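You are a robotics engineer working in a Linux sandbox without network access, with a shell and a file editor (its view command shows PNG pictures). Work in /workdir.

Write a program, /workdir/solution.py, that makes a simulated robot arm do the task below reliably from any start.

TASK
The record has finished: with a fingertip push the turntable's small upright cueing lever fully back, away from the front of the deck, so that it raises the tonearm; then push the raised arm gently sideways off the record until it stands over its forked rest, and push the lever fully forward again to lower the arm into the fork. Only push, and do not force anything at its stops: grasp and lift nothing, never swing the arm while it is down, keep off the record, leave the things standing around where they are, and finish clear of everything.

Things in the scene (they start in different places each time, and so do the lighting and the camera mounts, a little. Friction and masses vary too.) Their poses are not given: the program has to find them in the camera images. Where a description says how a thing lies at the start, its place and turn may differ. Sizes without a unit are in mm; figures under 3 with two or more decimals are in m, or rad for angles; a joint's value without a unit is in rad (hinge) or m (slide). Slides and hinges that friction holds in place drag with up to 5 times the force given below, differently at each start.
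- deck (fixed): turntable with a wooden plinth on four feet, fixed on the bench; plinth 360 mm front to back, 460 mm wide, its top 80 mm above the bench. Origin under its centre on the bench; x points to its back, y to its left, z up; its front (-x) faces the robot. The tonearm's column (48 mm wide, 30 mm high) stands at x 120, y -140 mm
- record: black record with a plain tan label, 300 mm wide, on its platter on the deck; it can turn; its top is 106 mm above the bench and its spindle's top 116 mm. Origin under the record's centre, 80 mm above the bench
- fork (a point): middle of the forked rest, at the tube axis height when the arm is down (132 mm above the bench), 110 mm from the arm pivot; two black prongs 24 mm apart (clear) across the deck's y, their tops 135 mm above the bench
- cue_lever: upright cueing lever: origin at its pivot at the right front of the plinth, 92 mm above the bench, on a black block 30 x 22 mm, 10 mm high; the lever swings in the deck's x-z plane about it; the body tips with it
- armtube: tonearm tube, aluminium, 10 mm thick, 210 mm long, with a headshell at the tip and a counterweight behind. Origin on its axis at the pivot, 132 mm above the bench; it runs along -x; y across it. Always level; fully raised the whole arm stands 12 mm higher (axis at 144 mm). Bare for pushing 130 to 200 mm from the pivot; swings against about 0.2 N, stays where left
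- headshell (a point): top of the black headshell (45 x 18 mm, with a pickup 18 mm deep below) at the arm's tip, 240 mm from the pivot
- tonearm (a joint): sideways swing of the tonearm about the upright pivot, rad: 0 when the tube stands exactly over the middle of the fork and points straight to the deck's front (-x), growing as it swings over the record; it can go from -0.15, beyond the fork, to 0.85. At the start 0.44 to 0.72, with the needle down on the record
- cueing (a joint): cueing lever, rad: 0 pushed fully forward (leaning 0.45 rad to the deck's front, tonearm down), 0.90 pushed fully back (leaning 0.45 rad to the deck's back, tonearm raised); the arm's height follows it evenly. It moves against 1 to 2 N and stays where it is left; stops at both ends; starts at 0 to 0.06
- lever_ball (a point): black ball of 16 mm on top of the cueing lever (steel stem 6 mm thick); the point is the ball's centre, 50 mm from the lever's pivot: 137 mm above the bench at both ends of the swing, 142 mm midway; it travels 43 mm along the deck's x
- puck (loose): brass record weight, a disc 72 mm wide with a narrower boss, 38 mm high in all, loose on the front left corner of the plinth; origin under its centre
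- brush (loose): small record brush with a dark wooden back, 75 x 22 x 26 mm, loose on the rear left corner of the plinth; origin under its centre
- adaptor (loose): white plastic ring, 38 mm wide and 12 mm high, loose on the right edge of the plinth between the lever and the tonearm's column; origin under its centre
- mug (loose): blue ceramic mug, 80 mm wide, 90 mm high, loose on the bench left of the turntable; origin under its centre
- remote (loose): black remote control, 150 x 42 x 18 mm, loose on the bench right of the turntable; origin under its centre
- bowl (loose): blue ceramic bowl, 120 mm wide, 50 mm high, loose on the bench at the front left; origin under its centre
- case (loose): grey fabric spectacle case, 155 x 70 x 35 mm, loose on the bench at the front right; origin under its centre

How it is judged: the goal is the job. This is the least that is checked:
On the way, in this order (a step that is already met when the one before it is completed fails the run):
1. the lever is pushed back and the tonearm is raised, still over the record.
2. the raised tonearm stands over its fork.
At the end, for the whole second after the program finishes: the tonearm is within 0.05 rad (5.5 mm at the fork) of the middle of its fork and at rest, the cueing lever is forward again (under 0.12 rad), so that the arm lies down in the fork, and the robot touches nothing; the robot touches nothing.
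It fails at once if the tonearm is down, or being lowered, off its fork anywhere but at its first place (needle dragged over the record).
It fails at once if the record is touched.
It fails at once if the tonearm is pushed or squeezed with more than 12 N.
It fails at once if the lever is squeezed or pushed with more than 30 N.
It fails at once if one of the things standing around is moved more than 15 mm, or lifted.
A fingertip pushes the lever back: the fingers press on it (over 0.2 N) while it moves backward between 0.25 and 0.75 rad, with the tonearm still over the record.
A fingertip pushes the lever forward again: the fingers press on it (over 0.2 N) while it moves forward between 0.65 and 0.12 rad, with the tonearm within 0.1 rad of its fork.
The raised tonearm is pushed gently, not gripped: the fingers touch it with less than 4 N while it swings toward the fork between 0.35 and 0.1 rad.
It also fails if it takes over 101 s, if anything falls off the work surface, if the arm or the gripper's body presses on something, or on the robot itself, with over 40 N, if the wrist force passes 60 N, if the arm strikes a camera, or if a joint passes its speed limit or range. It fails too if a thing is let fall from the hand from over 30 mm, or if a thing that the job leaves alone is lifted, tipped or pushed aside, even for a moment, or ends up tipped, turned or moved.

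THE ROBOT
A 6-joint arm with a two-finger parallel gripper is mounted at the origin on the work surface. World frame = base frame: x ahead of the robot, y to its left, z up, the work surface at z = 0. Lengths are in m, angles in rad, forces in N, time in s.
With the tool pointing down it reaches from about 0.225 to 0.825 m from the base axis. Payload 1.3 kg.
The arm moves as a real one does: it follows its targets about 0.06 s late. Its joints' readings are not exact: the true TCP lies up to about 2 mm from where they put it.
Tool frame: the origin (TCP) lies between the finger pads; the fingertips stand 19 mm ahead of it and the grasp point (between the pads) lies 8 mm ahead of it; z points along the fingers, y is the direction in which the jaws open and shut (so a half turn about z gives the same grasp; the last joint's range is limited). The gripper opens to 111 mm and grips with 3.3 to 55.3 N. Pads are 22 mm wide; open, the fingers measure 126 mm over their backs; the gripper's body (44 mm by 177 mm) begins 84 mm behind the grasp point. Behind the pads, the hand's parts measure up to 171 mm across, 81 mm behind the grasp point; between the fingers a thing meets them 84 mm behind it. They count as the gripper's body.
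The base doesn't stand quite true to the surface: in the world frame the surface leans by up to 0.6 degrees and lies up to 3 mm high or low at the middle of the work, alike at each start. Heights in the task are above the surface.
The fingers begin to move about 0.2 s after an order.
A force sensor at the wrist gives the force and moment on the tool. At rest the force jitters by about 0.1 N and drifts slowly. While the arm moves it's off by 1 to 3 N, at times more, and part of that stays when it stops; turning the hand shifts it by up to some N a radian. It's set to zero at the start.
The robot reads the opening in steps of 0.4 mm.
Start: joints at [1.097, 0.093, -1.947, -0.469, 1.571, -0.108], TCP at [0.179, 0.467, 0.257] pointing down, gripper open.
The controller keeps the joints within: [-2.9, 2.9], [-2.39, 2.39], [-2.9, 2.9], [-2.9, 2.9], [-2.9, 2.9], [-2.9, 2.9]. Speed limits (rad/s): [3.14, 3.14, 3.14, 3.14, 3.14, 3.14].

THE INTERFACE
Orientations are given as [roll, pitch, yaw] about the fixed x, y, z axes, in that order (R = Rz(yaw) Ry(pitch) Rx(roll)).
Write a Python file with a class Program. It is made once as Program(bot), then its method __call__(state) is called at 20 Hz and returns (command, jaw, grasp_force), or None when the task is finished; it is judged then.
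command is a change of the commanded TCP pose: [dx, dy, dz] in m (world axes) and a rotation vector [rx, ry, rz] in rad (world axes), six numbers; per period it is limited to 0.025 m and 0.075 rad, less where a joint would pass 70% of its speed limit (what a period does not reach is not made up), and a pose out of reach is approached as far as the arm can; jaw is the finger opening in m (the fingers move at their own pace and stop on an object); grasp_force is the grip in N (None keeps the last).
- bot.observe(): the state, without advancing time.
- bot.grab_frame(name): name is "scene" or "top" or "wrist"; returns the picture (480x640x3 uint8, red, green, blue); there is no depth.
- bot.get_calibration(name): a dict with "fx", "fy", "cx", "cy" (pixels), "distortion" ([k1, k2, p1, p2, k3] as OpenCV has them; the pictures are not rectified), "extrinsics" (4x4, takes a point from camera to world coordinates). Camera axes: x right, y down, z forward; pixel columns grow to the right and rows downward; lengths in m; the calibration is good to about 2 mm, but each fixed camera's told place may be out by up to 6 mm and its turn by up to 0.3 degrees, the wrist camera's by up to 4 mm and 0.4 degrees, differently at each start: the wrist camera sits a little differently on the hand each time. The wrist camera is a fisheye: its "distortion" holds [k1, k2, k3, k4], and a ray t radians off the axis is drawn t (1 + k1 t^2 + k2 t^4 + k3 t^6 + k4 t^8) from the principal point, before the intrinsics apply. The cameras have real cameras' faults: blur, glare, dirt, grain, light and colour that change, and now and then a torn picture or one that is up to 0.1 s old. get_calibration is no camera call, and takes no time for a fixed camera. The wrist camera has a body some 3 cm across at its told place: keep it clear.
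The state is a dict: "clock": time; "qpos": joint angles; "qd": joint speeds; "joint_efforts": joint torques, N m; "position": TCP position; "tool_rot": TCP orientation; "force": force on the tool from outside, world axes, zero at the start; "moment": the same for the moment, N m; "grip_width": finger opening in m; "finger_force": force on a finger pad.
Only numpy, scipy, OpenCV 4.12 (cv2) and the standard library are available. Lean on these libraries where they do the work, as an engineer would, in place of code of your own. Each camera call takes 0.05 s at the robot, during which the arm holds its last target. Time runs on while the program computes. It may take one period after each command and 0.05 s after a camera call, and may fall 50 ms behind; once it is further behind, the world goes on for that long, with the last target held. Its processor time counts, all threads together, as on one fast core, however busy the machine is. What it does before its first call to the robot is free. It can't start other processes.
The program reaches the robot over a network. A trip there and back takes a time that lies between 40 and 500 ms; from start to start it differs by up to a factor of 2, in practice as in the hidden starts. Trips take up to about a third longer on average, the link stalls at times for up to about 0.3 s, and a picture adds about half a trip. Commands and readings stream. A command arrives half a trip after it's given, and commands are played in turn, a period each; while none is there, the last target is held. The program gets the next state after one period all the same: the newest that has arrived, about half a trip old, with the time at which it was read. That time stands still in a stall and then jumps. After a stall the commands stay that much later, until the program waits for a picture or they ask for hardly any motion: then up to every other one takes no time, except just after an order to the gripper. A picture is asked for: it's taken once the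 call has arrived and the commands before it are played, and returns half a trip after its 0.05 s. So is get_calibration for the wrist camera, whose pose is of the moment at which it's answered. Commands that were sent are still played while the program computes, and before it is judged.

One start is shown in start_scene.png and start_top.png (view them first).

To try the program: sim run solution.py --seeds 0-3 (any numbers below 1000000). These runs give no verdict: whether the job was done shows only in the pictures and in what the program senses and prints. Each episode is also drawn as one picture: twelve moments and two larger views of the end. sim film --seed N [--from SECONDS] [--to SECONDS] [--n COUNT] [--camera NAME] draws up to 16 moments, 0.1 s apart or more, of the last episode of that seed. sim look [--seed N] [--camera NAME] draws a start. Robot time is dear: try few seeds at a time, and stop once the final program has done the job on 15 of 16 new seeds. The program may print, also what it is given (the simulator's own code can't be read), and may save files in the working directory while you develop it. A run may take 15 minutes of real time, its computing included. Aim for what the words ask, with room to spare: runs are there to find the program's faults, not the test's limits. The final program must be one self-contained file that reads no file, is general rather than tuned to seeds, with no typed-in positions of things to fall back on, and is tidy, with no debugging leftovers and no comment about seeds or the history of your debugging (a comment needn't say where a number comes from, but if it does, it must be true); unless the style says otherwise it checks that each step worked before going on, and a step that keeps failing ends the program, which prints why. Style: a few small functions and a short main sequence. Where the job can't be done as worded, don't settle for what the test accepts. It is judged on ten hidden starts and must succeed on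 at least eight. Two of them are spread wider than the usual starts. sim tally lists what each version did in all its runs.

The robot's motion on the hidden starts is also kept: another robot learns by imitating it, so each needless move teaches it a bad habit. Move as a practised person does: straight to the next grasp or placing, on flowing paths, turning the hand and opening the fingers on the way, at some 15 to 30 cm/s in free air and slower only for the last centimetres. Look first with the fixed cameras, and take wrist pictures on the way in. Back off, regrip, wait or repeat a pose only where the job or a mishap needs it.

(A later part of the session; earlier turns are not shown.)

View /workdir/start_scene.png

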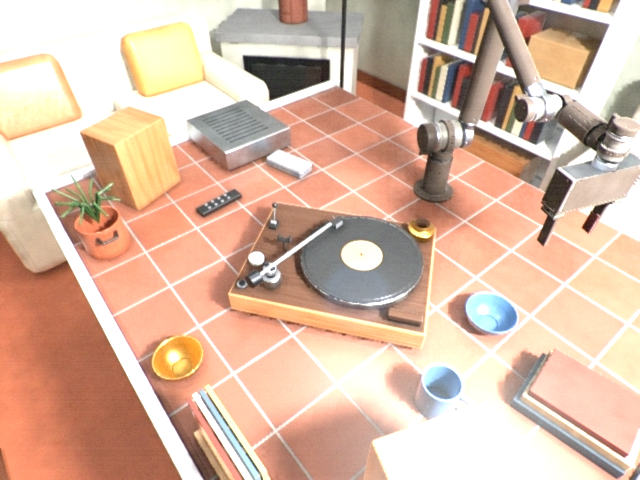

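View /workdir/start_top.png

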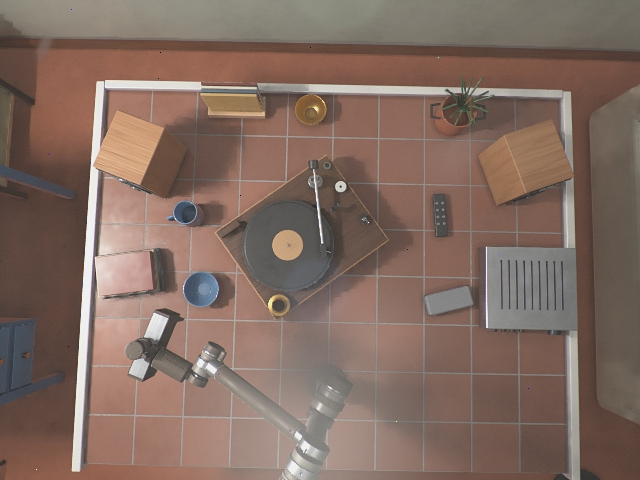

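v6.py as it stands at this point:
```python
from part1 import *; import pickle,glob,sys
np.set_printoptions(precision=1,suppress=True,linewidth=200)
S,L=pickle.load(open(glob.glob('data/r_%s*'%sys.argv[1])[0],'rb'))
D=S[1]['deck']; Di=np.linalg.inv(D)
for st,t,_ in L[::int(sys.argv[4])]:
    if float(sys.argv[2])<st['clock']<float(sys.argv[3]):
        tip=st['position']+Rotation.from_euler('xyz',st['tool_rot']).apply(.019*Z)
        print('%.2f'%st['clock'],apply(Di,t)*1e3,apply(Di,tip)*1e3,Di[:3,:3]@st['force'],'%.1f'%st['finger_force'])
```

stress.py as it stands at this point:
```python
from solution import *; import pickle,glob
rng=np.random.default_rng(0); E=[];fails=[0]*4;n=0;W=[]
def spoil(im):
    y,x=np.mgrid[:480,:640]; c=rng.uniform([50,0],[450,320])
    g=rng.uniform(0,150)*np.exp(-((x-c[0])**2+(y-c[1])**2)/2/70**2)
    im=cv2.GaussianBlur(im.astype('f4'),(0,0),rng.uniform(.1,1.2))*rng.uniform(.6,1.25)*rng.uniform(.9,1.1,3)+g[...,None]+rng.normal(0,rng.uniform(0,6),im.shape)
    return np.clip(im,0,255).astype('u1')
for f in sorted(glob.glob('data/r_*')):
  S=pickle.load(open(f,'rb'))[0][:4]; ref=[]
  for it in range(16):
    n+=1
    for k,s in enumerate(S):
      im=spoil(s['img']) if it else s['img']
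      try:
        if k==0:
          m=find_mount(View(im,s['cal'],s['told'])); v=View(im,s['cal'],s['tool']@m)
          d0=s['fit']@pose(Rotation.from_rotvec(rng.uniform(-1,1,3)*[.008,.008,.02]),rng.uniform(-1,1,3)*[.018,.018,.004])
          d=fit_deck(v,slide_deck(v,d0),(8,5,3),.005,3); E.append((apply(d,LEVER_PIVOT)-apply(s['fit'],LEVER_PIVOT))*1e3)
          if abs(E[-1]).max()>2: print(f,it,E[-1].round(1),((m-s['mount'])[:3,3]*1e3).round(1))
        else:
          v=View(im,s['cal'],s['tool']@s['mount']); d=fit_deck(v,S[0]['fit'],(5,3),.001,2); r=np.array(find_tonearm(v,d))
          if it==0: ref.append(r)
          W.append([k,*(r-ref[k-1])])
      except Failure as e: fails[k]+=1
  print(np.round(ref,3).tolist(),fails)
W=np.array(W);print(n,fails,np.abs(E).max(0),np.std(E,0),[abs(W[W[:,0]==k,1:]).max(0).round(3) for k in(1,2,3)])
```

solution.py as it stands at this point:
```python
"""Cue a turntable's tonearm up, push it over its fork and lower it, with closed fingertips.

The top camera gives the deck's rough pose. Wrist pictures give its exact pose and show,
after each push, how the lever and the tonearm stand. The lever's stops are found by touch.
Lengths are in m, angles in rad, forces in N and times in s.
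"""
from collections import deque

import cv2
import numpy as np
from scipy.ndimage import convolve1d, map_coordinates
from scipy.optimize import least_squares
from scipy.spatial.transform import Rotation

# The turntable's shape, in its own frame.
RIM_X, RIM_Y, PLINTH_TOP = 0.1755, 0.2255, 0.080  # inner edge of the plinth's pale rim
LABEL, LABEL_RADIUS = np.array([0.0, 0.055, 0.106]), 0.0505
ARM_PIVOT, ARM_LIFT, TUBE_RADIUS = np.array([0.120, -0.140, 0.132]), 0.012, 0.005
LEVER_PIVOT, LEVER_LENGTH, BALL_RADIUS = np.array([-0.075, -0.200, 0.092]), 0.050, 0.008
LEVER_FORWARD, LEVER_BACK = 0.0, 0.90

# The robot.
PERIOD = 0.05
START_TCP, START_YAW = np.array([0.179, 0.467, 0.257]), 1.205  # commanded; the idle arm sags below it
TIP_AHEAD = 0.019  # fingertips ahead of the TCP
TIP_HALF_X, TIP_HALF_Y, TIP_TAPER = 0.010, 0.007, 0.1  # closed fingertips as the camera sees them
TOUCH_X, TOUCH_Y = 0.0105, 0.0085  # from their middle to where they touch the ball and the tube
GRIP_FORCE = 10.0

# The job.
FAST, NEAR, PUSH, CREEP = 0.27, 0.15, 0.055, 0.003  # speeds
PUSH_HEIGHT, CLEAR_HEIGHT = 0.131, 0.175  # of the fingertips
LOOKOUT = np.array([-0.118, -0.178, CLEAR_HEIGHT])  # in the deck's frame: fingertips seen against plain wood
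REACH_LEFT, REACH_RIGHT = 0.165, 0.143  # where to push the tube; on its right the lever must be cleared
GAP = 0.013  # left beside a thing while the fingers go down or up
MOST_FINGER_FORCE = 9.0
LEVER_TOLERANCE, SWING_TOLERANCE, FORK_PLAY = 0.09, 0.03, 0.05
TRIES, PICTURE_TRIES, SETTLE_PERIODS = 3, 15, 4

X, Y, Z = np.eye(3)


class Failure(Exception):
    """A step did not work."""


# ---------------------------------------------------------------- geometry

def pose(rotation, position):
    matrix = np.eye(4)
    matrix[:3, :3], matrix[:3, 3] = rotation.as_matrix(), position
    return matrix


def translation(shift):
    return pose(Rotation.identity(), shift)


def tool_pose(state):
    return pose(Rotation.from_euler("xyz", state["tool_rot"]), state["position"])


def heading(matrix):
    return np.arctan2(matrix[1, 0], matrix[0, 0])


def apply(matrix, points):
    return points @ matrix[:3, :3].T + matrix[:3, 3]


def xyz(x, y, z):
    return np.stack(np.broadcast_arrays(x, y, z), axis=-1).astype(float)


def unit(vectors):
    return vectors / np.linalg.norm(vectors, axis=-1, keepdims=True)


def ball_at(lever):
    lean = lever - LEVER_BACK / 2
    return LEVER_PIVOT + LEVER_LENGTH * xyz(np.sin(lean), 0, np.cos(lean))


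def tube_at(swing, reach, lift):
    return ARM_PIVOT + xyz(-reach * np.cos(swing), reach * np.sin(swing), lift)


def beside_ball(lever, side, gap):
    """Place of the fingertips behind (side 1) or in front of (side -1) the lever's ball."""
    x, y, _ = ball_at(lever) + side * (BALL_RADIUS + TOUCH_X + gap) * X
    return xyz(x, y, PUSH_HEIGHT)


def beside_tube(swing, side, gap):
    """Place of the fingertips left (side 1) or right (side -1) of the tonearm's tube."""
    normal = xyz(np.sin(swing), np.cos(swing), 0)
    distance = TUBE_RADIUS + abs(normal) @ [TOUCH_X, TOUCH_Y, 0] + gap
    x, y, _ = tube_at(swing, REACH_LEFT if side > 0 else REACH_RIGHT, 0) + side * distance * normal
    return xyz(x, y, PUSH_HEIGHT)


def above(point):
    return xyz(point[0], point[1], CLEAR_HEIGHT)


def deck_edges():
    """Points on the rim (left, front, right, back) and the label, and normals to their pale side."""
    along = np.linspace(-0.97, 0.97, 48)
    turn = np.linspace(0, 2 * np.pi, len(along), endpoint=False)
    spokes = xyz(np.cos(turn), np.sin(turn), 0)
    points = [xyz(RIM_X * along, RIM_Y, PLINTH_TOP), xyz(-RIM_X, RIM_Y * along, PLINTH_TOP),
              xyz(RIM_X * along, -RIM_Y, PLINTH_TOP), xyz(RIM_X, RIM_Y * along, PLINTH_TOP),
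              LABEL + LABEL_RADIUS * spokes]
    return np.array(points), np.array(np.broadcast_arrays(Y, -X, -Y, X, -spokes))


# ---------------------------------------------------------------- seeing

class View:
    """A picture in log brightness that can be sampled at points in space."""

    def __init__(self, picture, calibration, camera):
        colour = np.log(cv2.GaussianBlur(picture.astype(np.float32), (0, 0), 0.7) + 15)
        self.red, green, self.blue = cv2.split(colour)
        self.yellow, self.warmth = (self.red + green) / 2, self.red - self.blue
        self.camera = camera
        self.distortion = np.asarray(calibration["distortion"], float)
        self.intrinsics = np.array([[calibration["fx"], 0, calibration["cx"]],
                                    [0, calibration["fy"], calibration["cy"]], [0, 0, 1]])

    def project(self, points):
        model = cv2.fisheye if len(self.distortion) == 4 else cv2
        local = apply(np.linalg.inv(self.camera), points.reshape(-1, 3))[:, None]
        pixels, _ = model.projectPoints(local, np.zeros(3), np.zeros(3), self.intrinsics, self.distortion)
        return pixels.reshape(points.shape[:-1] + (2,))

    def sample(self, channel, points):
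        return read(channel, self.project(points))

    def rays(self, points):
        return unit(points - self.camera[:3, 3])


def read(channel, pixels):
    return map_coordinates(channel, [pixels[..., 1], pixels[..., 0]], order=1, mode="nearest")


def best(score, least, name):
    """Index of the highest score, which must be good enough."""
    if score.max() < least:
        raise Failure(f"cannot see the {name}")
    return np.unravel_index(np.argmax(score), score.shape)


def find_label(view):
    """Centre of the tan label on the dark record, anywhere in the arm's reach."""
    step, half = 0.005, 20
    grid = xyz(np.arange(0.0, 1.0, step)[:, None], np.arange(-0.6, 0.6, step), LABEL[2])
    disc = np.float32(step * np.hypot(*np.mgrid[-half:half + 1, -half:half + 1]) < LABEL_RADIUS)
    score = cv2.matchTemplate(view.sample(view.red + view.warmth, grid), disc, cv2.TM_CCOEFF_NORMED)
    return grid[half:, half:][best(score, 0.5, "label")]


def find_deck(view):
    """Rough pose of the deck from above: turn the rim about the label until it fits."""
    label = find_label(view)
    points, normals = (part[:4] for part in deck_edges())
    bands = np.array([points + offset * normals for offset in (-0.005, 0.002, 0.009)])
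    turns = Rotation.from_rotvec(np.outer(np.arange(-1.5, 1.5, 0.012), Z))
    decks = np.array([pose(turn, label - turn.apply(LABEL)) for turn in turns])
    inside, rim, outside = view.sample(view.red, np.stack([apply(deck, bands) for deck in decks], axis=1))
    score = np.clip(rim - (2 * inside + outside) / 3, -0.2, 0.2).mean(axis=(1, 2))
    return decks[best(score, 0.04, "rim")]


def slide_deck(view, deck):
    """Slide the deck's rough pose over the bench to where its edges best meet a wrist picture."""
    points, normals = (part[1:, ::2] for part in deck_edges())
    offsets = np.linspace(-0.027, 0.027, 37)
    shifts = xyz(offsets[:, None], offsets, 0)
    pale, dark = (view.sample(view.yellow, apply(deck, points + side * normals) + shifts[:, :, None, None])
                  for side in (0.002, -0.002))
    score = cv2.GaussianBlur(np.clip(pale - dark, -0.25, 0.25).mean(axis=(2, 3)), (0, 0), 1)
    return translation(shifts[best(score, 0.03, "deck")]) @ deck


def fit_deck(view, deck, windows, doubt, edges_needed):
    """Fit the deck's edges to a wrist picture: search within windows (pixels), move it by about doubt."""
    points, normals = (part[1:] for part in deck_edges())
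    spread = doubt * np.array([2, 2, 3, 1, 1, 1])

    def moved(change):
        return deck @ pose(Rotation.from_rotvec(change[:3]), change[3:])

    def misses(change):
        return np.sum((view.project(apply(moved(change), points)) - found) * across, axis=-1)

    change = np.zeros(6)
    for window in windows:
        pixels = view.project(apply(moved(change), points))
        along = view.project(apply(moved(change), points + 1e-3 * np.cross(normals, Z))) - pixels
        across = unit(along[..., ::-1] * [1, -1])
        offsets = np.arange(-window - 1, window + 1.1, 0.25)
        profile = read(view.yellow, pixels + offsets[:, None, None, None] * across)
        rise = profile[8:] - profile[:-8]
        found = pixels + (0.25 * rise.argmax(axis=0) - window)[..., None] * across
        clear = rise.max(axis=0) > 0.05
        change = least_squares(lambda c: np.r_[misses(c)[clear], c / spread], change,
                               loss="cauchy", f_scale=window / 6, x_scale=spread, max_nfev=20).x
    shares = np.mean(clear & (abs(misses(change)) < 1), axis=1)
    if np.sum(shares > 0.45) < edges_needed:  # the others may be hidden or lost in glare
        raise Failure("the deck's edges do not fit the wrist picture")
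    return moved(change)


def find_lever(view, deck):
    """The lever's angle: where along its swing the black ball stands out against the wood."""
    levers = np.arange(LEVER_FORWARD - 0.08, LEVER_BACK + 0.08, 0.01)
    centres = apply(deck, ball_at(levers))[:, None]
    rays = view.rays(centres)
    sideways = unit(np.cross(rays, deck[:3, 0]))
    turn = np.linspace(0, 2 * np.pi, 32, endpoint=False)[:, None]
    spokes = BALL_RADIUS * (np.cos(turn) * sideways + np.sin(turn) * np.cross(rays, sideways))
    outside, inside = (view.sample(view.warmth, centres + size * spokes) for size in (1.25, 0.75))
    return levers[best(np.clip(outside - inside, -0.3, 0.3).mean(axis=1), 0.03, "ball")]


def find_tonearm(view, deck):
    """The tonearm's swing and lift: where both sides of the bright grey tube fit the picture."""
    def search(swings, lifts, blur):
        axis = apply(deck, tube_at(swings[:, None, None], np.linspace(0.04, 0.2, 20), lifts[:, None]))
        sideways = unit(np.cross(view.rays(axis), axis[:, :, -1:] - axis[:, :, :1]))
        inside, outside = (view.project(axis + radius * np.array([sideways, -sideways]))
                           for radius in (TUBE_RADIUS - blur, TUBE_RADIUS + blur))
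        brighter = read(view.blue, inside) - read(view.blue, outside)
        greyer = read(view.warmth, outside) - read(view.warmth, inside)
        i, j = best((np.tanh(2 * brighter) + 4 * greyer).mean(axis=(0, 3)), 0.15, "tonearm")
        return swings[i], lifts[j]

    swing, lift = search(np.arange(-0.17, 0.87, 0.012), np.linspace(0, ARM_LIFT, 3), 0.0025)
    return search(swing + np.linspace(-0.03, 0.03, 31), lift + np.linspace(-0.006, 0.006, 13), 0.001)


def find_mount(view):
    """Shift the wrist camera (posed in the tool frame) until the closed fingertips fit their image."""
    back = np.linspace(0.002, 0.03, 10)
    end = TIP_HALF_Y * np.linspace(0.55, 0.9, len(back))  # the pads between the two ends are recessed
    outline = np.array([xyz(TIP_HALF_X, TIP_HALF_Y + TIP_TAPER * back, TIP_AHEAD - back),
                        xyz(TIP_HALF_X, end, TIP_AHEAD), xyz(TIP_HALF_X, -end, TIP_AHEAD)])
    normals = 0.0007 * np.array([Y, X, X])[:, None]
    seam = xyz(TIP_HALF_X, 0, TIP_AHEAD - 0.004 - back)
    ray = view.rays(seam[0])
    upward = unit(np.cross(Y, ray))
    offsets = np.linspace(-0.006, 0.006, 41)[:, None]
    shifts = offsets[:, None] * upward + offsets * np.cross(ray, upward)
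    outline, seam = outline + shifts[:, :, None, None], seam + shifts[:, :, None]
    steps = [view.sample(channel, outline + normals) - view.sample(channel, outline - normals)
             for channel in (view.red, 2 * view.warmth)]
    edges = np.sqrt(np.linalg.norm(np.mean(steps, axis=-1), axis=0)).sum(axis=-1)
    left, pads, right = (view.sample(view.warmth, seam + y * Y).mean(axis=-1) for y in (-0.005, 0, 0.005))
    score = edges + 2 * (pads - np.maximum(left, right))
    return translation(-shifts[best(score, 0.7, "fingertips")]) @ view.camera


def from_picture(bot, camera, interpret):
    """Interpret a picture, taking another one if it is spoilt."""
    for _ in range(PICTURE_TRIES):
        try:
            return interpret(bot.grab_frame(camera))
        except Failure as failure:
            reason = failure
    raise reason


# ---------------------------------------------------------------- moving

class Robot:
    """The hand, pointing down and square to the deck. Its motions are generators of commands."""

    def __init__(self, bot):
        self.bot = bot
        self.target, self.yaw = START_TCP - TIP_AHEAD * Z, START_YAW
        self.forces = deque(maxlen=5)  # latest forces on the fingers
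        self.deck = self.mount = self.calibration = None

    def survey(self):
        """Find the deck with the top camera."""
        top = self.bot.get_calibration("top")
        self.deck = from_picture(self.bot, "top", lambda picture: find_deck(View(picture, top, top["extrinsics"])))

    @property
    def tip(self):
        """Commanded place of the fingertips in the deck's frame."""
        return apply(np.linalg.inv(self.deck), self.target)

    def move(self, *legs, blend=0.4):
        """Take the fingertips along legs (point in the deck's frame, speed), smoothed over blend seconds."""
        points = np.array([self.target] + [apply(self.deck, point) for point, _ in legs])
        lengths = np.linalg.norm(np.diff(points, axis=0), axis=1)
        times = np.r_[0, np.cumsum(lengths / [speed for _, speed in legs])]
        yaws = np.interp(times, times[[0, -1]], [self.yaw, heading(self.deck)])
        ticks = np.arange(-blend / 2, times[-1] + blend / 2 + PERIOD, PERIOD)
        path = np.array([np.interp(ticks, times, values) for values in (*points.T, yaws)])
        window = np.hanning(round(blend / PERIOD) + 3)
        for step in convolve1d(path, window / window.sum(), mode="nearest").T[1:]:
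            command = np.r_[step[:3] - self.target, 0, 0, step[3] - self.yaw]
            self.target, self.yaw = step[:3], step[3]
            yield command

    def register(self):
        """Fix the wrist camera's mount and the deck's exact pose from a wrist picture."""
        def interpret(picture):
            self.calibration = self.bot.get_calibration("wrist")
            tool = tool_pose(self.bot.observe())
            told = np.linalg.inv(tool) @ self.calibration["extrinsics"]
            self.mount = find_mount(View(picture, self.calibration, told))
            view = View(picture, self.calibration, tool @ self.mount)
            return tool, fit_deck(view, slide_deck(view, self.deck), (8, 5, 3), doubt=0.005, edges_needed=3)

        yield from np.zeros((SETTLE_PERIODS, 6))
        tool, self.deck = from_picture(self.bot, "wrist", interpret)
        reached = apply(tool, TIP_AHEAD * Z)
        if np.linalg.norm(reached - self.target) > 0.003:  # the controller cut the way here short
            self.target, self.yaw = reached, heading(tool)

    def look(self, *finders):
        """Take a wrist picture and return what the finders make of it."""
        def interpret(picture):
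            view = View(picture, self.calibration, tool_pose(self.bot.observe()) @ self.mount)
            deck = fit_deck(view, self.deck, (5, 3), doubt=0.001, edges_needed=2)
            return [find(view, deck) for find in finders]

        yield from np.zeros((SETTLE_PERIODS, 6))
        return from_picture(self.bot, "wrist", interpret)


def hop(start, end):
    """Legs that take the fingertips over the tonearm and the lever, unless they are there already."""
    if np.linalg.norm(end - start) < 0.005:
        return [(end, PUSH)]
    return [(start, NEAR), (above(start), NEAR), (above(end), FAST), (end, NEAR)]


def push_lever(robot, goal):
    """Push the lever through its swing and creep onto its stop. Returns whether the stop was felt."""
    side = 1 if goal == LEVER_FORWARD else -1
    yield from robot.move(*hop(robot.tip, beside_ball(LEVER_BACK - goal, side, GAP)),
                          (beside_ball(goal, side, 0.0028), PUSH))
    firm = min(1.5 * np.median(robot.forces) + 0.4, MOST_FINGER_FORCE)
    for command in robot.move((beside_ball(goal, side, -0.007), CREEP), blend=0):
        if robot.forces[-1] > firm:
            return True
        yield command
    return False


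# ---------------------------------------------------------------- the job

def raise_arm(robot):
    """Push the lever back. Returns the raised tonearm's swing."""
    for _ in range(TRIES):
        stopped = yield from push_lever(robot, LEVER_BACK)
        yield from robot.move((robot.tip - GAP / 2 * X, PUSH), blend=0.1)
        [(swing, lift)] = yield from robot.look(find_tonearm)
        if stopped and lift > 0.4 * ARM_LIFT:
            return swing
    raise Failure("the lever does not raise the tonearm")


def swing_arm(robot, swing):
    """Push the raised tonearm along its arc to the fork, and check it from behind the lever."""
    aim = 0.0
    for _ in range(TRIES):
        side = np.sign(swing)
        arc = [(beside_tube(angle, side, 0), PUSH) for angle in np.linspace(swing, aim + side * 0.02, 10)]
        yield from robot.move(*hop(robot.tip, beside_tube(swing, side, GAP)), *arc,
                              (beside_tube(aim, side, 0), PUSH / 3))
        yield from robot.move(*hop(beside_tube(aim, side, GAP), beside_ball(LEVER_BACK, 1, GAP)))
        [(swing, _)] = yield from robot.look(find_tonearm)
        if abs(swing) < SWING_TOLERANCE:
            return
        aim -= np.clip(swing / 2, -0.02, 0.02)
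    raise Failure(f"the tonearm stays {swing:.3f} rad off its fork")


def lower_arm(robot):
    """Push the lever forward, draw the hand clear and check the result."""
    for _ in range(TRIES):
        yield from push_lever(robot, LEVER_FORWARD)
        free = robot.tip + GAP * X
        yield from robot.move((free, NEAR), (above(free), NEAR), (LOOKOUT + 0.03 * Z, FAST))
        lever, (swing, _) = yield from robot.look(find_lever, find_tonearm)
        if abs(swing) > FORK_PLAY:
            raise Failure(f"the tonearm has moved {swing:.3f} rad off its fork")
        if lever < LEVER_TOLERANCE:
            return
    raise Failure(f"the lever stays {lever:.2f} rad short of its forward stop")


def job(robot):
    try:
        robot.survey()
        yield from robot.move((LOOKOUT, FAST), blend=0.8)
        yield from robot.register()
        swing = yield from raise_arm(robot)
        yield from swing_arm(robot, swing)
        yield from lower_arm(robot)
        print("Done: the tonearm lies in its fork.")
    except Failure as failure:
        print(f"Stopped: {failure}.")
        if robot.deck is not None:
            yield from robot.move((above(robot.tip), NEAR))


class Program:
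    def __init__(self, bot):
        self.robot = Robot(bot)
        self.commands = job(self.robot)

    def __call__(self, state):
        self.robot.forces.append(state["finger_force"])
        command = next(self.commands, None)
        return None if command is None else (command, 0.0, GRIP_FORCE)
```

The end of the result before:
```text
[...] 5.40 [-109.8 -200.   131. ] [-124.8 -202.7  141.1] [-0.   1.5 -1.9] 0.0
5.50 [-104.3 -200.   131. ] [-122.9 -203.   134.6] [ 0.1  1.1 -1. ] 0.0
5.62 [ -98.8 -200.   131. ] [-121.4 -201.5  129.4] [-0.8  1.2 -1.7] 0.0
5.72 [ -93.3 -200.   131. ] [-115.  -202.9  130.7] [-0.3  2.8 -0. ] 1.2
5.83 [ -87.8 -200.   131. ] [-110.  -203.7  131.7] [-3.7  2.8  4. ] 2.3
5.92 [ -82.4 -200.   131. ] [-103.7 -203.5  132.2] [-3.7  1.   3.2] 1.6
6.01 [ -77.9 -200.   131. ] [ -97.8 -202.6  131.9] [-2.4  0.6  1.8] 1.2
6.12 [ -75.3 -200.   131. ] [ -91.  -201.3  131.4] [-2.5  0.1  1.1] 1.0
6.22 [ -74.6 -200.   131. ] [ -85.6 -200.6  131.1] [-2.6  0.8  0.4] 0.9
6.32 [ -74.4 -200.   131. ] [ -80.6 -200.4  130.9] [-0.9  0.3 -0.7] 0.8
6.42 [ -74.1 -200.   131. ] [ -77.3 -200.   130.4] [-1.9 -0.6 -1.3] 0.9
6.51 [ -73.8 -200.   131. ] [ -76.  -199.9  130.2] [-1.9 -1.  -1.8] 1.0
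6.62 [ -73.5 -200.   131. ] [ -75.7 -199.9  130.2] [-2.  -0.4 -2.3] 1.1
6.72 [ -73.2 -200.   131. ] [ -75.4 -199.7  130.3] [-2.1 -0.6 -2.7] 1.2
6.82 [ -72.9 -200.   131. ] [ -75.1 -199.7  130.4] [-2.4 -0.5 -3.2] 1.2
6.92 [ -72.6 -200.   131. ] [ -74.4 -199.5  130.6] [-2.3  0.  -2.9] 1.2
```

```bash
cd /workdir; python3 - <<'E'
s=open('solution.py').read()
def rep(a,b):
    global s
    assert a in s,a
    s=s.replace(a,b)
rep('''over the tonearm and the lever, unless they are there already."""
    if np.linalg.norm(end - start) < 0.005:
        return [(end, PUSH)]''','''over the tonearm and the lever, or straight to a place below them."""
    if np.linalg.norm((end - start)[:2]) < 0.005 + start[2] - end[2]:
        return [(end, APPROACH)]''')
rep('FAST, NEAR, PUSH, CREEP = 0.27, 0.15, 0.055','FAST, NEAR, APPROACH, PUSH, CREEP = 0.27, 0.15, 0.11, 0.055')
rep('-0.178,','-0.183,')
open('solution.py','w').write(s)
E
cat solution.py hook.py > dev.py; sim run dev.py --seeds 4-7
```

```text
seed 4: ran (21.1 s, 0.12 s of it while the program computed)
  peaks (forces smoothed over 0.04 s; joint_speed as a share of its limit): {'wrist_N': 8.59, 'joint_speed': 0.24}
  printed:
      coarse err [ 3.7 -2.7 -2.4]
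      stop True gap -1.1 [1.2 1.2 1.5 1.6 1.9]
    t=9.1 [[0.712, 0.008]] piv [-3.5  0.6  4.3]
    t=15.5 [[0.002, 0.008]] piv [-1.7  1.1  0.7]
      stop True gap 0.4 [0.8 0.9 1.2 1.3 1.6]
    t=19.7 [-0.02, [0.002, -0.003]] piv [-0.2  0.9 -0.2]
    Done: the tonearm lies in its fork.
    contacts ['5.9-8.7:6.1', '11.3-13.9:1.6', '16.3-18.5:6.0']
    0.3193 yaw 0.23 [ 0.46 -0.14  0.2 ] {'label': 0.95, 'rim': 0.12, 'fingertips': 2.23, 'deck': 0.1, 'tonearm': 1.57, 'ball': 0.26} [ 2.7 -0.6  1.2]
seed 5: ran (20.72 s, 0.12 s of it while the program computed)
  peaks (forces smoothed over 0.04 s; joint_speed as a share of its limit): {'wrist_N': 8.59, 'joint_speed': 0.25}
  printed:
      coarse err [ 2.7 -1.5  0.6]
      stop True gap -0.1 [1.3 1.3 1.3 1.6 1.8]
    t=8.8 [[0.578, 0.009]] piv [-3.9  0.7  1.7]
    t=14.7 [[-0.002, 0.008]] piv [-1.5  1.8  0.1]
      stop True gap -0.6 [0.9 1.  1.2 1.4 1.6]
    t=19.3 [-0.02, [-0.008, 0.0]] piv [-0.3  1.3 -0.3]
    Done: the tonearm lies in its fork.
    contacts ['5.9-8.4:7.7', '10.9-13.1:1.9', '15.5-18.2:5.8']
    0.3285 yaw 0.17 [ 0.44 -0.18  0.21] {'label': 0.96, 'rim': 0.13, 'fingertips': 2.26, 'deck': 0.17, 'tonearm': 1.81, 'ball': 0.3} [ 4.2 -0.   1.7]
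seed 6: ran (20.28 s, 0.1 s of it while the program computed)
  peaks (forces smoothed over 0.04 s; joint_speed as a share of its limit): {'wrist_N': 11.01, 'joint_speed': 0.26}
  printed:
      coarse err [4.  3.1 2.7]
      stop True gap 0.6 [1.3 1.3 1.6 1.8 2.2]
    t=8.2 [[0.56, 0.01]] piv [-2.5  0.4 -0.7]
    t=14.1 [[0.012, 0.008]] piv [-1.4  1.3 -0.2]
      stop True gap -1.5 [0.8 0.9 0.9 0.9 2.1]
    t=18.9 [-0.01, [0.01, -0.005]] piv [-1.4 -1.5 -1.3]
    Done: the tonearm lies in its fork.
    contacts ['5.5-7.8:7.4', '10.3-12.6:3.2', '14.8-17.8:7.7']
    0.3554 yaw -0.14 [ 0.39 -0.08  0.21] {'label': 0.95, 'rim': 0.13, 'fingertips': 2.67, 'deck': 0.16, 'tonearm': 1.24, 'ball': 0.2} [ 0.   0.6 -0.1]
seed 7: ran (19.67 s, 0.11 s of it while the program computed)
  peaks (forces smoothed over 0.04 s; joint_speed as a share of its limit): {'wrist_N': 9.22, 'joint_speed': 0.23}
  printed:
      coarse err [-0.   2.9  1.9]
      stop True gap 1.0 [1.3 1.4 1.5 1.7 1.9]
    t=8.0 [[0.408, 0.014]] piv [-2.4 -1.7 -0.9]
    t=13.4 [[0.01, 0.006]] piv [-2.   0.4  0.3]
      stop True gap -1.7 [0.7 0.8 1.1 1.2 1.6]
    t=18.3 [-0.05, [0.004, -0.001]] piv [-0.6  1.2 -0.3]
    Done: the tonearm lies in its fork.
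    contacts ['5.4-7.6:6.3', '9.9-11.9:0.7', '14.2-17.1:6.6']
    0.3159 yaw 0.17 [ 0.44 -0.03  0.21] {'label': 0.97, 'rim': 0.09, 'fingertips': 2.6, 'deck': 0.14, 'tonearm': 1.15, 'ball': 0.29} [ 0.5 -1.5  0.4]
seed 4 drawn, picture: /workdir/pics/film_28_4.png
seed 5 drawn, picture: /workdir/pics/film_28_5.png
seed 6 drawn, picture: /workdir/pics/film_28_6.png
seed 7 drawn, picture: /workdir/pics/film_28_7.png
4 run
```

```bash
cd /workdir; python3 v6.py 0.3554 9.4 12.8 1; python3 v6.py 0.3159 9.1 10.3 1
cat > v11.py <<'E'
from solution import *; import pickle,glob,sys
I=[]
for f in sorted(glob.glob('data/r_*'))[:9]:
    s=pickle.load(open(f,'rb'))[0][1]
    im=cv2.resize(s['img'][...,::-1],None,fx=1.7,fy=1.7,interpolation=cv2.INTER_CUBIC)
    v=View(s['img'],s['cal'],s['tool']@s['mount']); d=fit_deck(v,s['deck'],(5,3),.001,2); w,h=find_tonearm(v,d)
    s0=pickle.load(open(f,'rb'))[0][0]; print(f,np.round([w,h,*find_tonearm(View(s0['img'],s0['cal'],s0['tool']@s0['mount']),s0['fit'])],3))
    for u in v.project(apply(d,np.r_[deck_edges()[0][:,::2].reshape(-1,3),tube_at(w,np.linspace(0,.21,15),h)])): cv2.circle(im,tuple(int(x) for x in (u+.5)*1.7),2,(0,255,0),-1)
    I.append(im[:620,40:680])
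cv2.imwrite('pics/w.png',np.vstack([np.hstack(I[i:i+3]) for i in(0,3,6)]))
E
python3 v11.py
```

View /workdir/pics/w.png

```text
9.44 [ -3.9 -27.4 158.1] [-31.6 -85.4 177.2] [ 0.8 -0.4 -0.9] 0.0
9.50 [ -3.6 -26.6 151.5] [-25.2 -72.5 177.3] [ 0.1 -1.2 -1.5] 0.0
9.54 [ -3.7 -26.7 145.1] [-20.9 -63.2 177.2] [-0.1 -1.2  0.1] 0.0
9.57 [ -4.1 -27.3 139.6] [-17.6 -55.5 176.8] [-0.2 -0.9 -0.7] 0.0
9.65 [ -4.8 -28.4 135.6] [-12.5 -38.5 174.1] [ 1.8 -0.4 -0.5] 0.0
9.68 [ -5.7 -29.9 133. ] [-11.5 -33.4 172.3] [ 0.6 -0.1 -0.1] 0.0
9.75 [ -6.9 -31.8 131.6] [ -8.4 -25.9 164.9] [ 0.5 -1.2 -0.1] 0.0
9.78 [ -8.3 -34.  131.1] [ -6.7 -25.8 161. ] [ 0.5 -0.8 -0.3] 0.0
9.85 [ -9.8 -36.2 131. ] [ -3.  -25.5 154.8] [ 0.3 -0.9 -0.2] 0.0
9.89 [-11.4 -38.5 131. ] [ -2.5 -25.3 150.2] [ 0.7  0.1 -0.3] 0.0
9.95 [-12.9 -40.7 131. ] [ -3.8 -25.7 143.1] [-0.1 -1.7 -2.2] 0.0
9.98 [-14.5 -43.  131. ] [ -4.5 -26.1 140.2] [ 0.3 -0.7 -1.9] 0.0
10.05 [-16.1 -45.3 131. ] [ -5.8 -26.9 136.6] [ 0.6 -0.6 -0.3] 0.0
10.08 [-17.6 -47.5 131. ] [ -6.8 -28.1 135.3] [ 0.2 -0.3  0.7] 0.0
10.14 [-19.1 -49.8 131. ] [ -8.3 -30.8 133.4] [ 1.4 -0.9  0.8] 0.0
10.20 [-20.6 -52.2 131. ] [-10.6 -34.  130.8] [ 0.8 -1.5 -0.5] 0.0
10.23 [-22.  -54.5 131. ] [-12.  -36.  129.3] [ 0.8 -1.5 -0.5] 0.0
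10.29 [-23.4 -56.9 131. ] [-14.  -39.2 128.4] [ 1.1 -1.  -1. ] 0.6
10.34 [-24.7 -59.3 131. ] [-15.1 -41.1 129.1] [ 1.  -0.2 -1. ] 0.6
10.39 [-26.1 -61.7 131. ] [-16.6 -43.1 129.5] [ 0.7 -0.  -1.9] 0.6
10.45 [-27.3 -64.1 131. ] [-18.6 -46.6 129.7] [ 1.   0.2 -1.4] 0.6
10.49 [-28.6 -66.6 131. ] [-19.8 -48.7 130. ] [ 0.9  1.  -1.3] 0.6
10.55 [-29.7 -69.1 131. ] [-21.5 -51.9 130.4] [ 1.7  0.5 -1.4] 0.6
10.60 [-30.9 -71.6 131. ] [-22.9 -54.6 130.6] [ 1.4 -0.6 -1.5] 0.6
10.63 [-32.  -74.1 131. ] [-23.8 -56.3 130.7] [ 1.4 -0.9 -1.4] 0.6
10.70 [-33.1 -76.6 131. ] [-25.5 -59.8 131. ] [ 2.2 -1.2 -1.8] 0.6
10.75 [-34.1 -79.2 131. ] [-26.8 -62.3 131.1] [ 1.3 -1.2 -2. ] 0.6
10.79 [-35.  -81.7 131. ] [-27.8 -64.4 131.3] [ 1.6 -0.8 -2.1] 0.6
10.84 [-36.  -84.3 131. ] [-29.  -67.  131.4] [ 1.7 -0.3 -1.7] 0.6
10.90 [-36.9 -86.9 131. ] [-30.3 -69.9 131.5] [ 1.6 -0.8 -0.8] 0.6
10.95 [-37.7 -89.5 131. ] [-31.4 -72.4 131.6] [ 1.  -0.8 -1.3] 0.6
10.99 [-38.5 -92.2 131. ] [-32.3 -74.6 131.7] [ 1.6 -0.2 -1.5] 0.6
11.05 [-39.3 -94.8 131. ] [-33.4 -77.5 131.7] [ 0.9 -0.2 -1.1] 0.6
11.08 [-40.  -97.4 131. ] [-34.1 -79.2 131.8] [ 1.5 -0.3 -1.1] 0.6
11.14 [ -40.7 -100.1  131. ] [-35.2 -82.2 131.8] [ 2.6 -0.1 -1. ] 0.6
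11.18 [ -41.3 -102.8  131. ] [-36.  -84.3 131.8] [ 2.9 -0.4 -1.4] 0.6
11.24 [ -41.9 -105.5  131. ] [-37.  -87.3 131.9] [ 1.9 -0.6 -0.9] 0.6
11.30 [ -42.4 -108.2  131. ] [-38.  -90.3 131.9] [ 0.9 -0.6  0. ] 0.4
11.33 [ -42.9 -110.9  131. ] [-38.7 -92.  131.7] [ 1.2  0.4 -0.7] 0.7
11.39 [ -43.4 -113.6  131. ] [-39.5 -95.1 131.8] [ 1.  -0.  -0.7] 0.6
11.43 [ -43.8 -116.2  131. ] [-40.  -97.3 131.9] [ 1.6  0.2 -0.5] 0.6
11.48 [ -44.1 -118.6  131. ] [ -40.7 -100.   131.8] [ 1.7  0.  -0. ] 0.6
11.54 [ -44.4 -120.8  131. ] [ -41.3 -103.2  131.9] [ 2.2  0.4 -0.1] 0.6
11.60 [ -44.6 -122.6  131. ] [ -42.1 -106.3  131.8] [ 2.  -0.5 -0.4] 0.6
11.65 [ -44.8 -124.   131. ] [ -42.6 -109.   131.8] [ 2.3 -0.7 -0.6] 0.6
11.68 [ -44.9 -125.   131. ] [ -43.  -110.8  131.8] [ 2.7 -0.  -0.6] 0.6
11.74 [ -44.9 -125.7  131. ] [ -43.7 -114.   131.6] [ 1.4 -1.5 -0.5] 1.6
11.80 [ -45.  -126.1  131. ] [ -44.3 -117.   131.4] [ 1.9 -0.3  0.1] 0.5
11.85 [ -45.  -126.3  131. ] [ -44.5 -119.4  131.6] [ 2.2 -0.3  0.2] 0.6
11.89 [ -45.  -126.5  131. ] [ -44.6 -121.1  131.6] [ 1.4 -0.5  0.1] 0.6
11.94 [ -45.  -126.5  131. ] [ -44.7 -122.9  131.7] [ 1.6 -0.7 -0.3] 0.6
11.99 [ -45.  -126.5  131. ] [ -44.8 -124.2  131.8] [ 1.7 -0.5 -0.3] 0.6
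12.05 [ -45.  -126.4  131. ] [ -45.  -125.4  131.7] [ 1.4 -0.1 -0.3] 0.6
12.09 [ -45.  -125.7  131. ] [ -45.1 -125.9  131.6] [ 1.6 -0.1 -0.1] 0.6
12.14 [ -45.  -124.4  131.3] [ -45.2 -126.3  131.6] [ 1.6 -0.2 -0.3] 0.6
12.20 [ -45.  -122.3  132.2] [ -45.2 -126.5  131.6] [ 1.6 -0.1 -0.3] 0.6
12.22 [ -45.  -119.8  134.2] [ -45.2 -126.5  131.6] [ 1.5 -0.1 -0.4] 0.6
12.22 [ -45.  -117.3  137.6] [ -45.2 -126.5  131.6] [ 1.5 -0.1 -0.4] 0.6
12.22 [ -45.  -115.4  142.5] [ -45.2 -126.5  131.6] [ 1.5 -0.1 -0.4] 0.6
12.39 [ -45.  -114.2  148.6] [ -45.2 -126.6  131.6] [ 1.6 -0.1 -0.3] 0.6
12.44 [ -44.8 -114.3  155.2] [ -45.2 -126.6  131.6] [ 1.7 -0.2 -0.3] 0.6
12.49 [ -44.3 -116.   161.5] [ -45.2 -126.6  131.6] [ 1.7 -0.2 -0.3] 0.6
12.55 [ -43.3 -119.8  166.9] [ -45.2 -126.6  131.6] [ 1.7 -0.2 -0.2] 0.6
12.60 [ -41.6 -126.1  170.8] [ -45.4 -126.3  131.6] [ 1.8 -1.4 -0.5] 0.4
12.65 [ -39.3 -134.9  173.2] [ -46.2 -125.4  132. ] [ 0.8 -1.6 -0.2] 0.0
12.69 [ -36.3 -145.7  174.5] [ -47.7 -124.3  132.5] [-0.4 -1.6 -0.8] 0.0
12.75 [ -33.1 -157.8  174.8] [ -49.5 -122.6  134.6] [-1.  -1.6 -1.6] 0.0
12.78 [ -29.9 -169.7  174.4] [ -49.4 -121.7  137.7] [-0.4 -1.7 -0.6] 0.0
9.12 [-20.1 -48.4 159.1] [ -45.4 -110.6  178.4] [ 0.7 -1.  -2.7] 0.0
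9.16 [-19.7 -47.3 152.5] [ -41.3 -100.2  178.5] [ 2.3 -1.2 -1.5] 0.0
9.22 [-19.7 -47.4 145.9] [-35.7 -85.7 178.4] [ 0.6 -1.1 -2.5] 0.0
9.27 [-20.  -48.  140.3] [-31.3 -73.5 177.8] [ 0.8 -0.7 -2.8] 0.0
9.32 [-20.5 -49.1 136. ] [-28.  -61.4 176. ] [ 0.6 -1.3  0. ] 0.0
9.36 [-21.1 -50.7 133.2] [-25.9 -51.7 173.3] [-0.2  1.1 -0.3] 0.0
9.40 [-22.  -52.7 131.7] [-24.1 -46.1 169.7] [-0.7  2.2 -0.4] 0.0
9.47 [-23.1 -55.  131.1] [-20.4 -46.4 163. ] [-0.5 -1.  -2. ] 0.0
9.49 [-24.2 -57.5 131. ] [-19.  -46.7 160.9] [-0.5 -0.9  0. ] 0.0
9.56 [-25.4 -59.9 131. ] [-17.7 -46.5 153.1] [0.9 0.7 0.2] 0.0
9.61 [-26.6 -62.4 131. ] [-18.6 -46.2 146.5] [-1.   0.9 -0.8] 0.0
9.66 [-27.8 -64.9 131. ] [-19.3 -46.3 141.7] [-0.4  0.2 -0.9] 0.0
9.72 [-29.  -67.4 131. ] [-19.9 -46.6 138.1] [ 0.  -0.6 -0.9] 0.0
9.77 [-30.1 -69.8 131. ] [-21.1 -48.3 135.8] [ 0.  -0.5 -1.4] 0.0
9.81 [-31.3 -72.3 131. ] [-22.2 -51.  134.7] [-0.6 -1.  -1.3] 0.0
9.87 [-32.4 -74.9 131. ] [-23.4 -55.3 133.4] [ 0.5 -0.2 -0.6] 0.2
9.91 [-33.4 -77.4 131. ] [-24.4 -56.8 132.3] [ 0.8  0.4 -0.2] 0.4
9.96 [-34.4 -80.  131. ] [-25.8 -59.6 131.1] [ 0.3 -0.2  0.4] 0.3
10.02 [-35.4 -82.5 131. ] [-27.8 -63.3 129.3] [ 0.8  1.2 -0.8] 0.3
10.07 [-36.3 -85.1 131. ] [-29.5 -66.3 128.6] [ 0.  -0.5 -1.3] 0.3
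10.12 [-37.2 -87.7 131. ] [-30.5 -69.1 128.9] [ 0.5 -0.1 -0.9] 0.3
10.17 [-38.  -90.4 131. ] [-31.7 -71.9 129.3] [-0.1 -0.3 -0.7] 0.3
10.20 [-38.8 -93.  131. ] [-32.4 -73.8 129.5] [-0.1 -0.3 -1.6] 0.3
10.27 [-39.5 -95.6 131. ] [-33.9 -77.5 129.9] [ 0.3  0.1 -0.9] 0.3
data/r_0.3159.pkl [ 0.408  0.014  0.438 -0.003]
data/r_0.3168.pkl [ 0.622  0.009  0.618 -0.003]
data/r_0.3193.pkl [ 0.712  0.008  0.71  -0.002]
data/r_0.3280.pkl [ 0.632  0.01   0.63  -0.002]
data/r_0.3285.pkl [ 0.578  0.009  0.576 -0.001]
data/r_0.3352.pkl [0.486 0.009 0.476 0.   ]
data/r_0.3421.pkl [ 0.622  0.011  0.62  -0.001]
data/r_0.3481.pkl [ 0.478  0.011  0.476 -0.002]
data/r_0.3554.pkl [ 0.56   0.01   0.56  -0.002]
```

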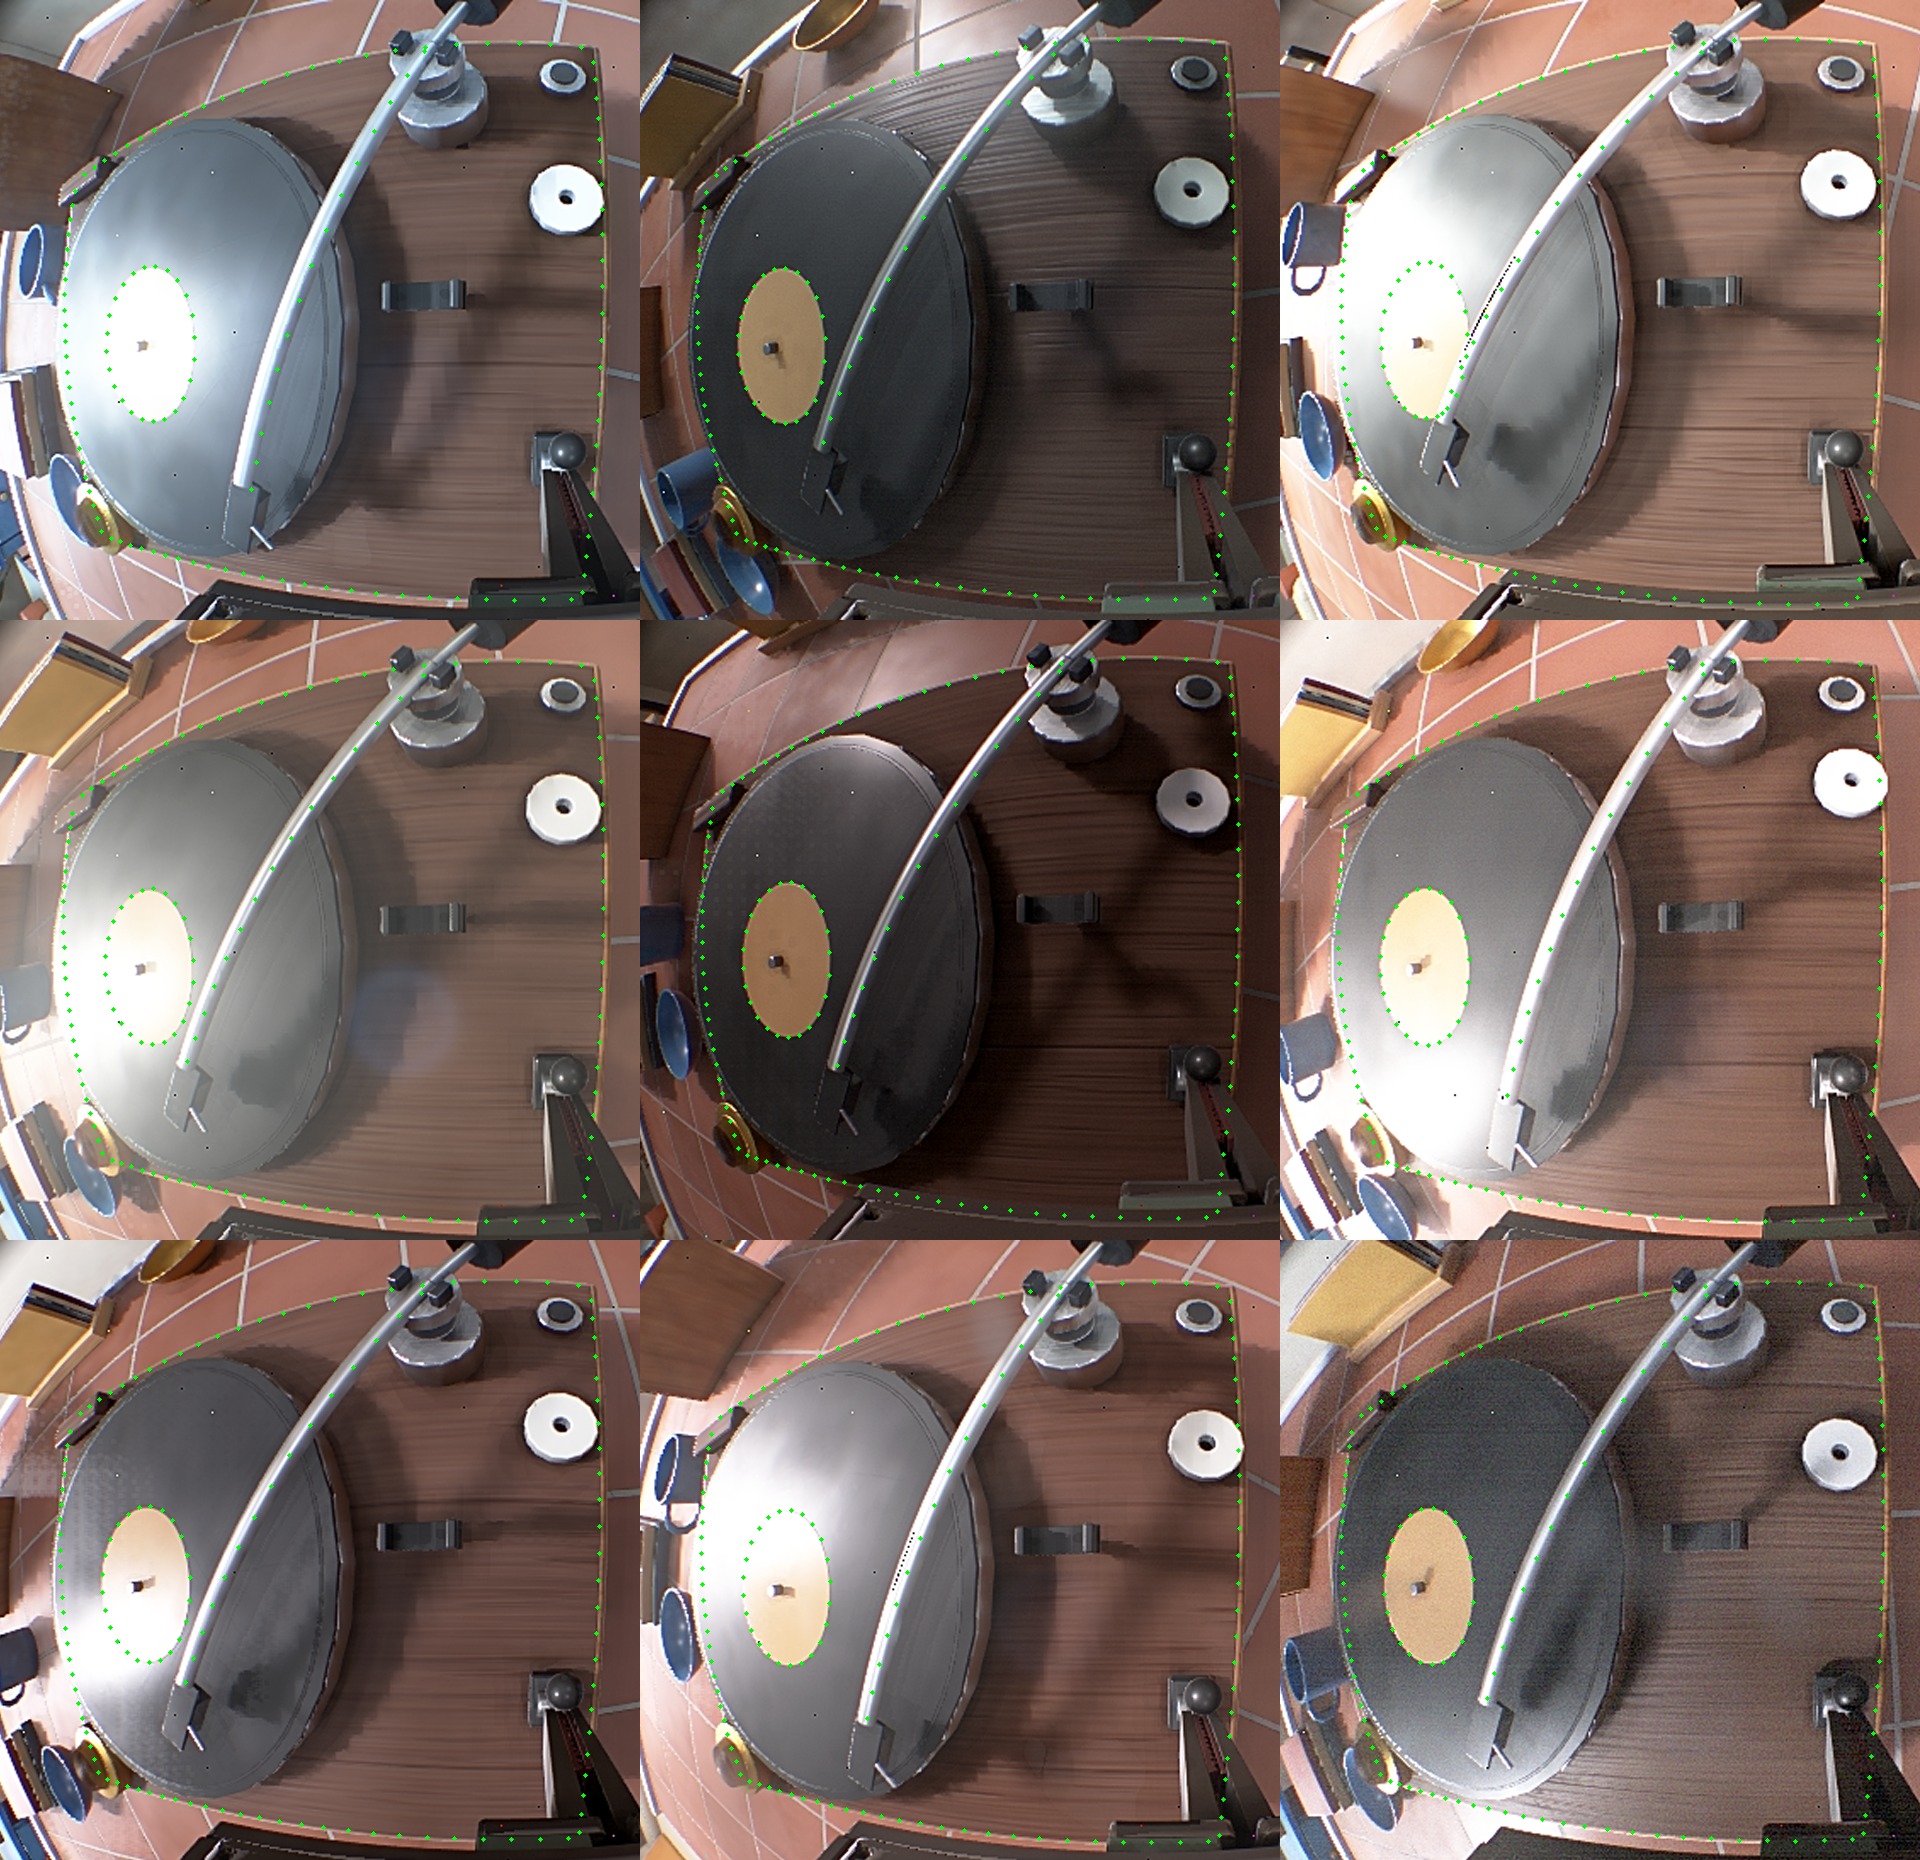

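```bash
cd /workdir; python3 - <<'E'
s=open('solution.py').read()
def rep(a,b):
    global s
    assert a in s,a
    s=s.replace(a,b)
rep('''        i, j = best((np.tanh(2 * brighter) + 4 * greyer).mean(axis=(0, 3)), 0.15, "tonearm")
''','''        contrast = np.tanh(5 * np.maximum(brighter, -brighter / 3))  # a glaring record can outshine it
        i, j = best((contrast + 3 * greyer).mean(axis=(0, 3)), 0.3, "tonearm")
''')
rep('0.165, 0.143','0.176, 0.143')
rep('hop(robot.tip, beside_tube(swing, side, GAP))','hop(robot.tip, beside_tube(swing, side, 1.3 * GAP))')
open('solution.py','w').write(s)
E
python3 v11.py; python3 stress.py
```

```text
data/r_0.3159.pkl [ 0.436  0.011  0.438 -0.003]
data/r_0.3168.pkl [ 0.622  0.009  0.622 -0.004]
data/r_0.3193.pkl [ 0.714  0.008  0.716 -0.003]
data/r_0.3280.pkl [ 0.632  0.01   0.636 -0.003]
data/r_0.3285.pkl [ 0.578  0.009  0.582 -0.002]
data/r_0.3352.pkl [0.492 0.008 0.476 0.   ]
data/r_0.3421.pkl [ 0.622  0.011  0.624 -0.002]
data/r_0.3481.pkl [ 0.484  0.01   0.48  -0.003]
data/r_0.3554.pkl [ 0.568  0.009  0.564 -0.003]
[[0.436, 0.011], [0.012, 0.006], [0.006, -0.001]] [0, 0, 0, 0]
data/r_0.3168.pkl 13 [ 5.   1.8 -1.8] [ 4.3 -2.7  2.2]
[[0.622, 0.009], [0.006, 0.008], [0.0, -0.006]] [0, 0, 0, 0]
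[[0.714, 0.008], [0.004, 0.008], [0.002, -0.002]] [0, 0, 0, 0]
data/r_0.3280.pkl 9 [-1.1 -0.4 -2.3] [-0. -0.  0.]
[[0.632, 0.01], [0.002, 0.004], [-0.004, -0.006]] [0, 0, 0, 0]
data/r_0.3285.pkl 10 [ 7.4  6.9 -4.7] [ 8.6 -5.4  4.4]
[[0.578, 0.009], [0.002, 0.006], [-0.006, -0.002]] [0, 0, 0, 0]
[[0.492, 0.008], [0.014, 0.006], [0.002, 0.0]] [10, 0, 0, 0]
[[0.622, 0.011], [0.01, 0.005], [0.006, -0.004]] [10, 0, 0, 0]
[[0.484, 0.01], [0.006, 0.006], [-0.002, -0.002]] [10, 0, 0, 0]
[[0.568, 0.009], [0.016, 0.007], [0.012, -0.006]] [10, 0, 0, 0]
144 [10, 0, 0, 0] [7.43435135 6.90178631 4.66963032] [0.82975862 0.65185069 0.59773362] [array([0.06 , 0.007]), array([0.01 , 0.012]), array([0.008, 0.011])]
```

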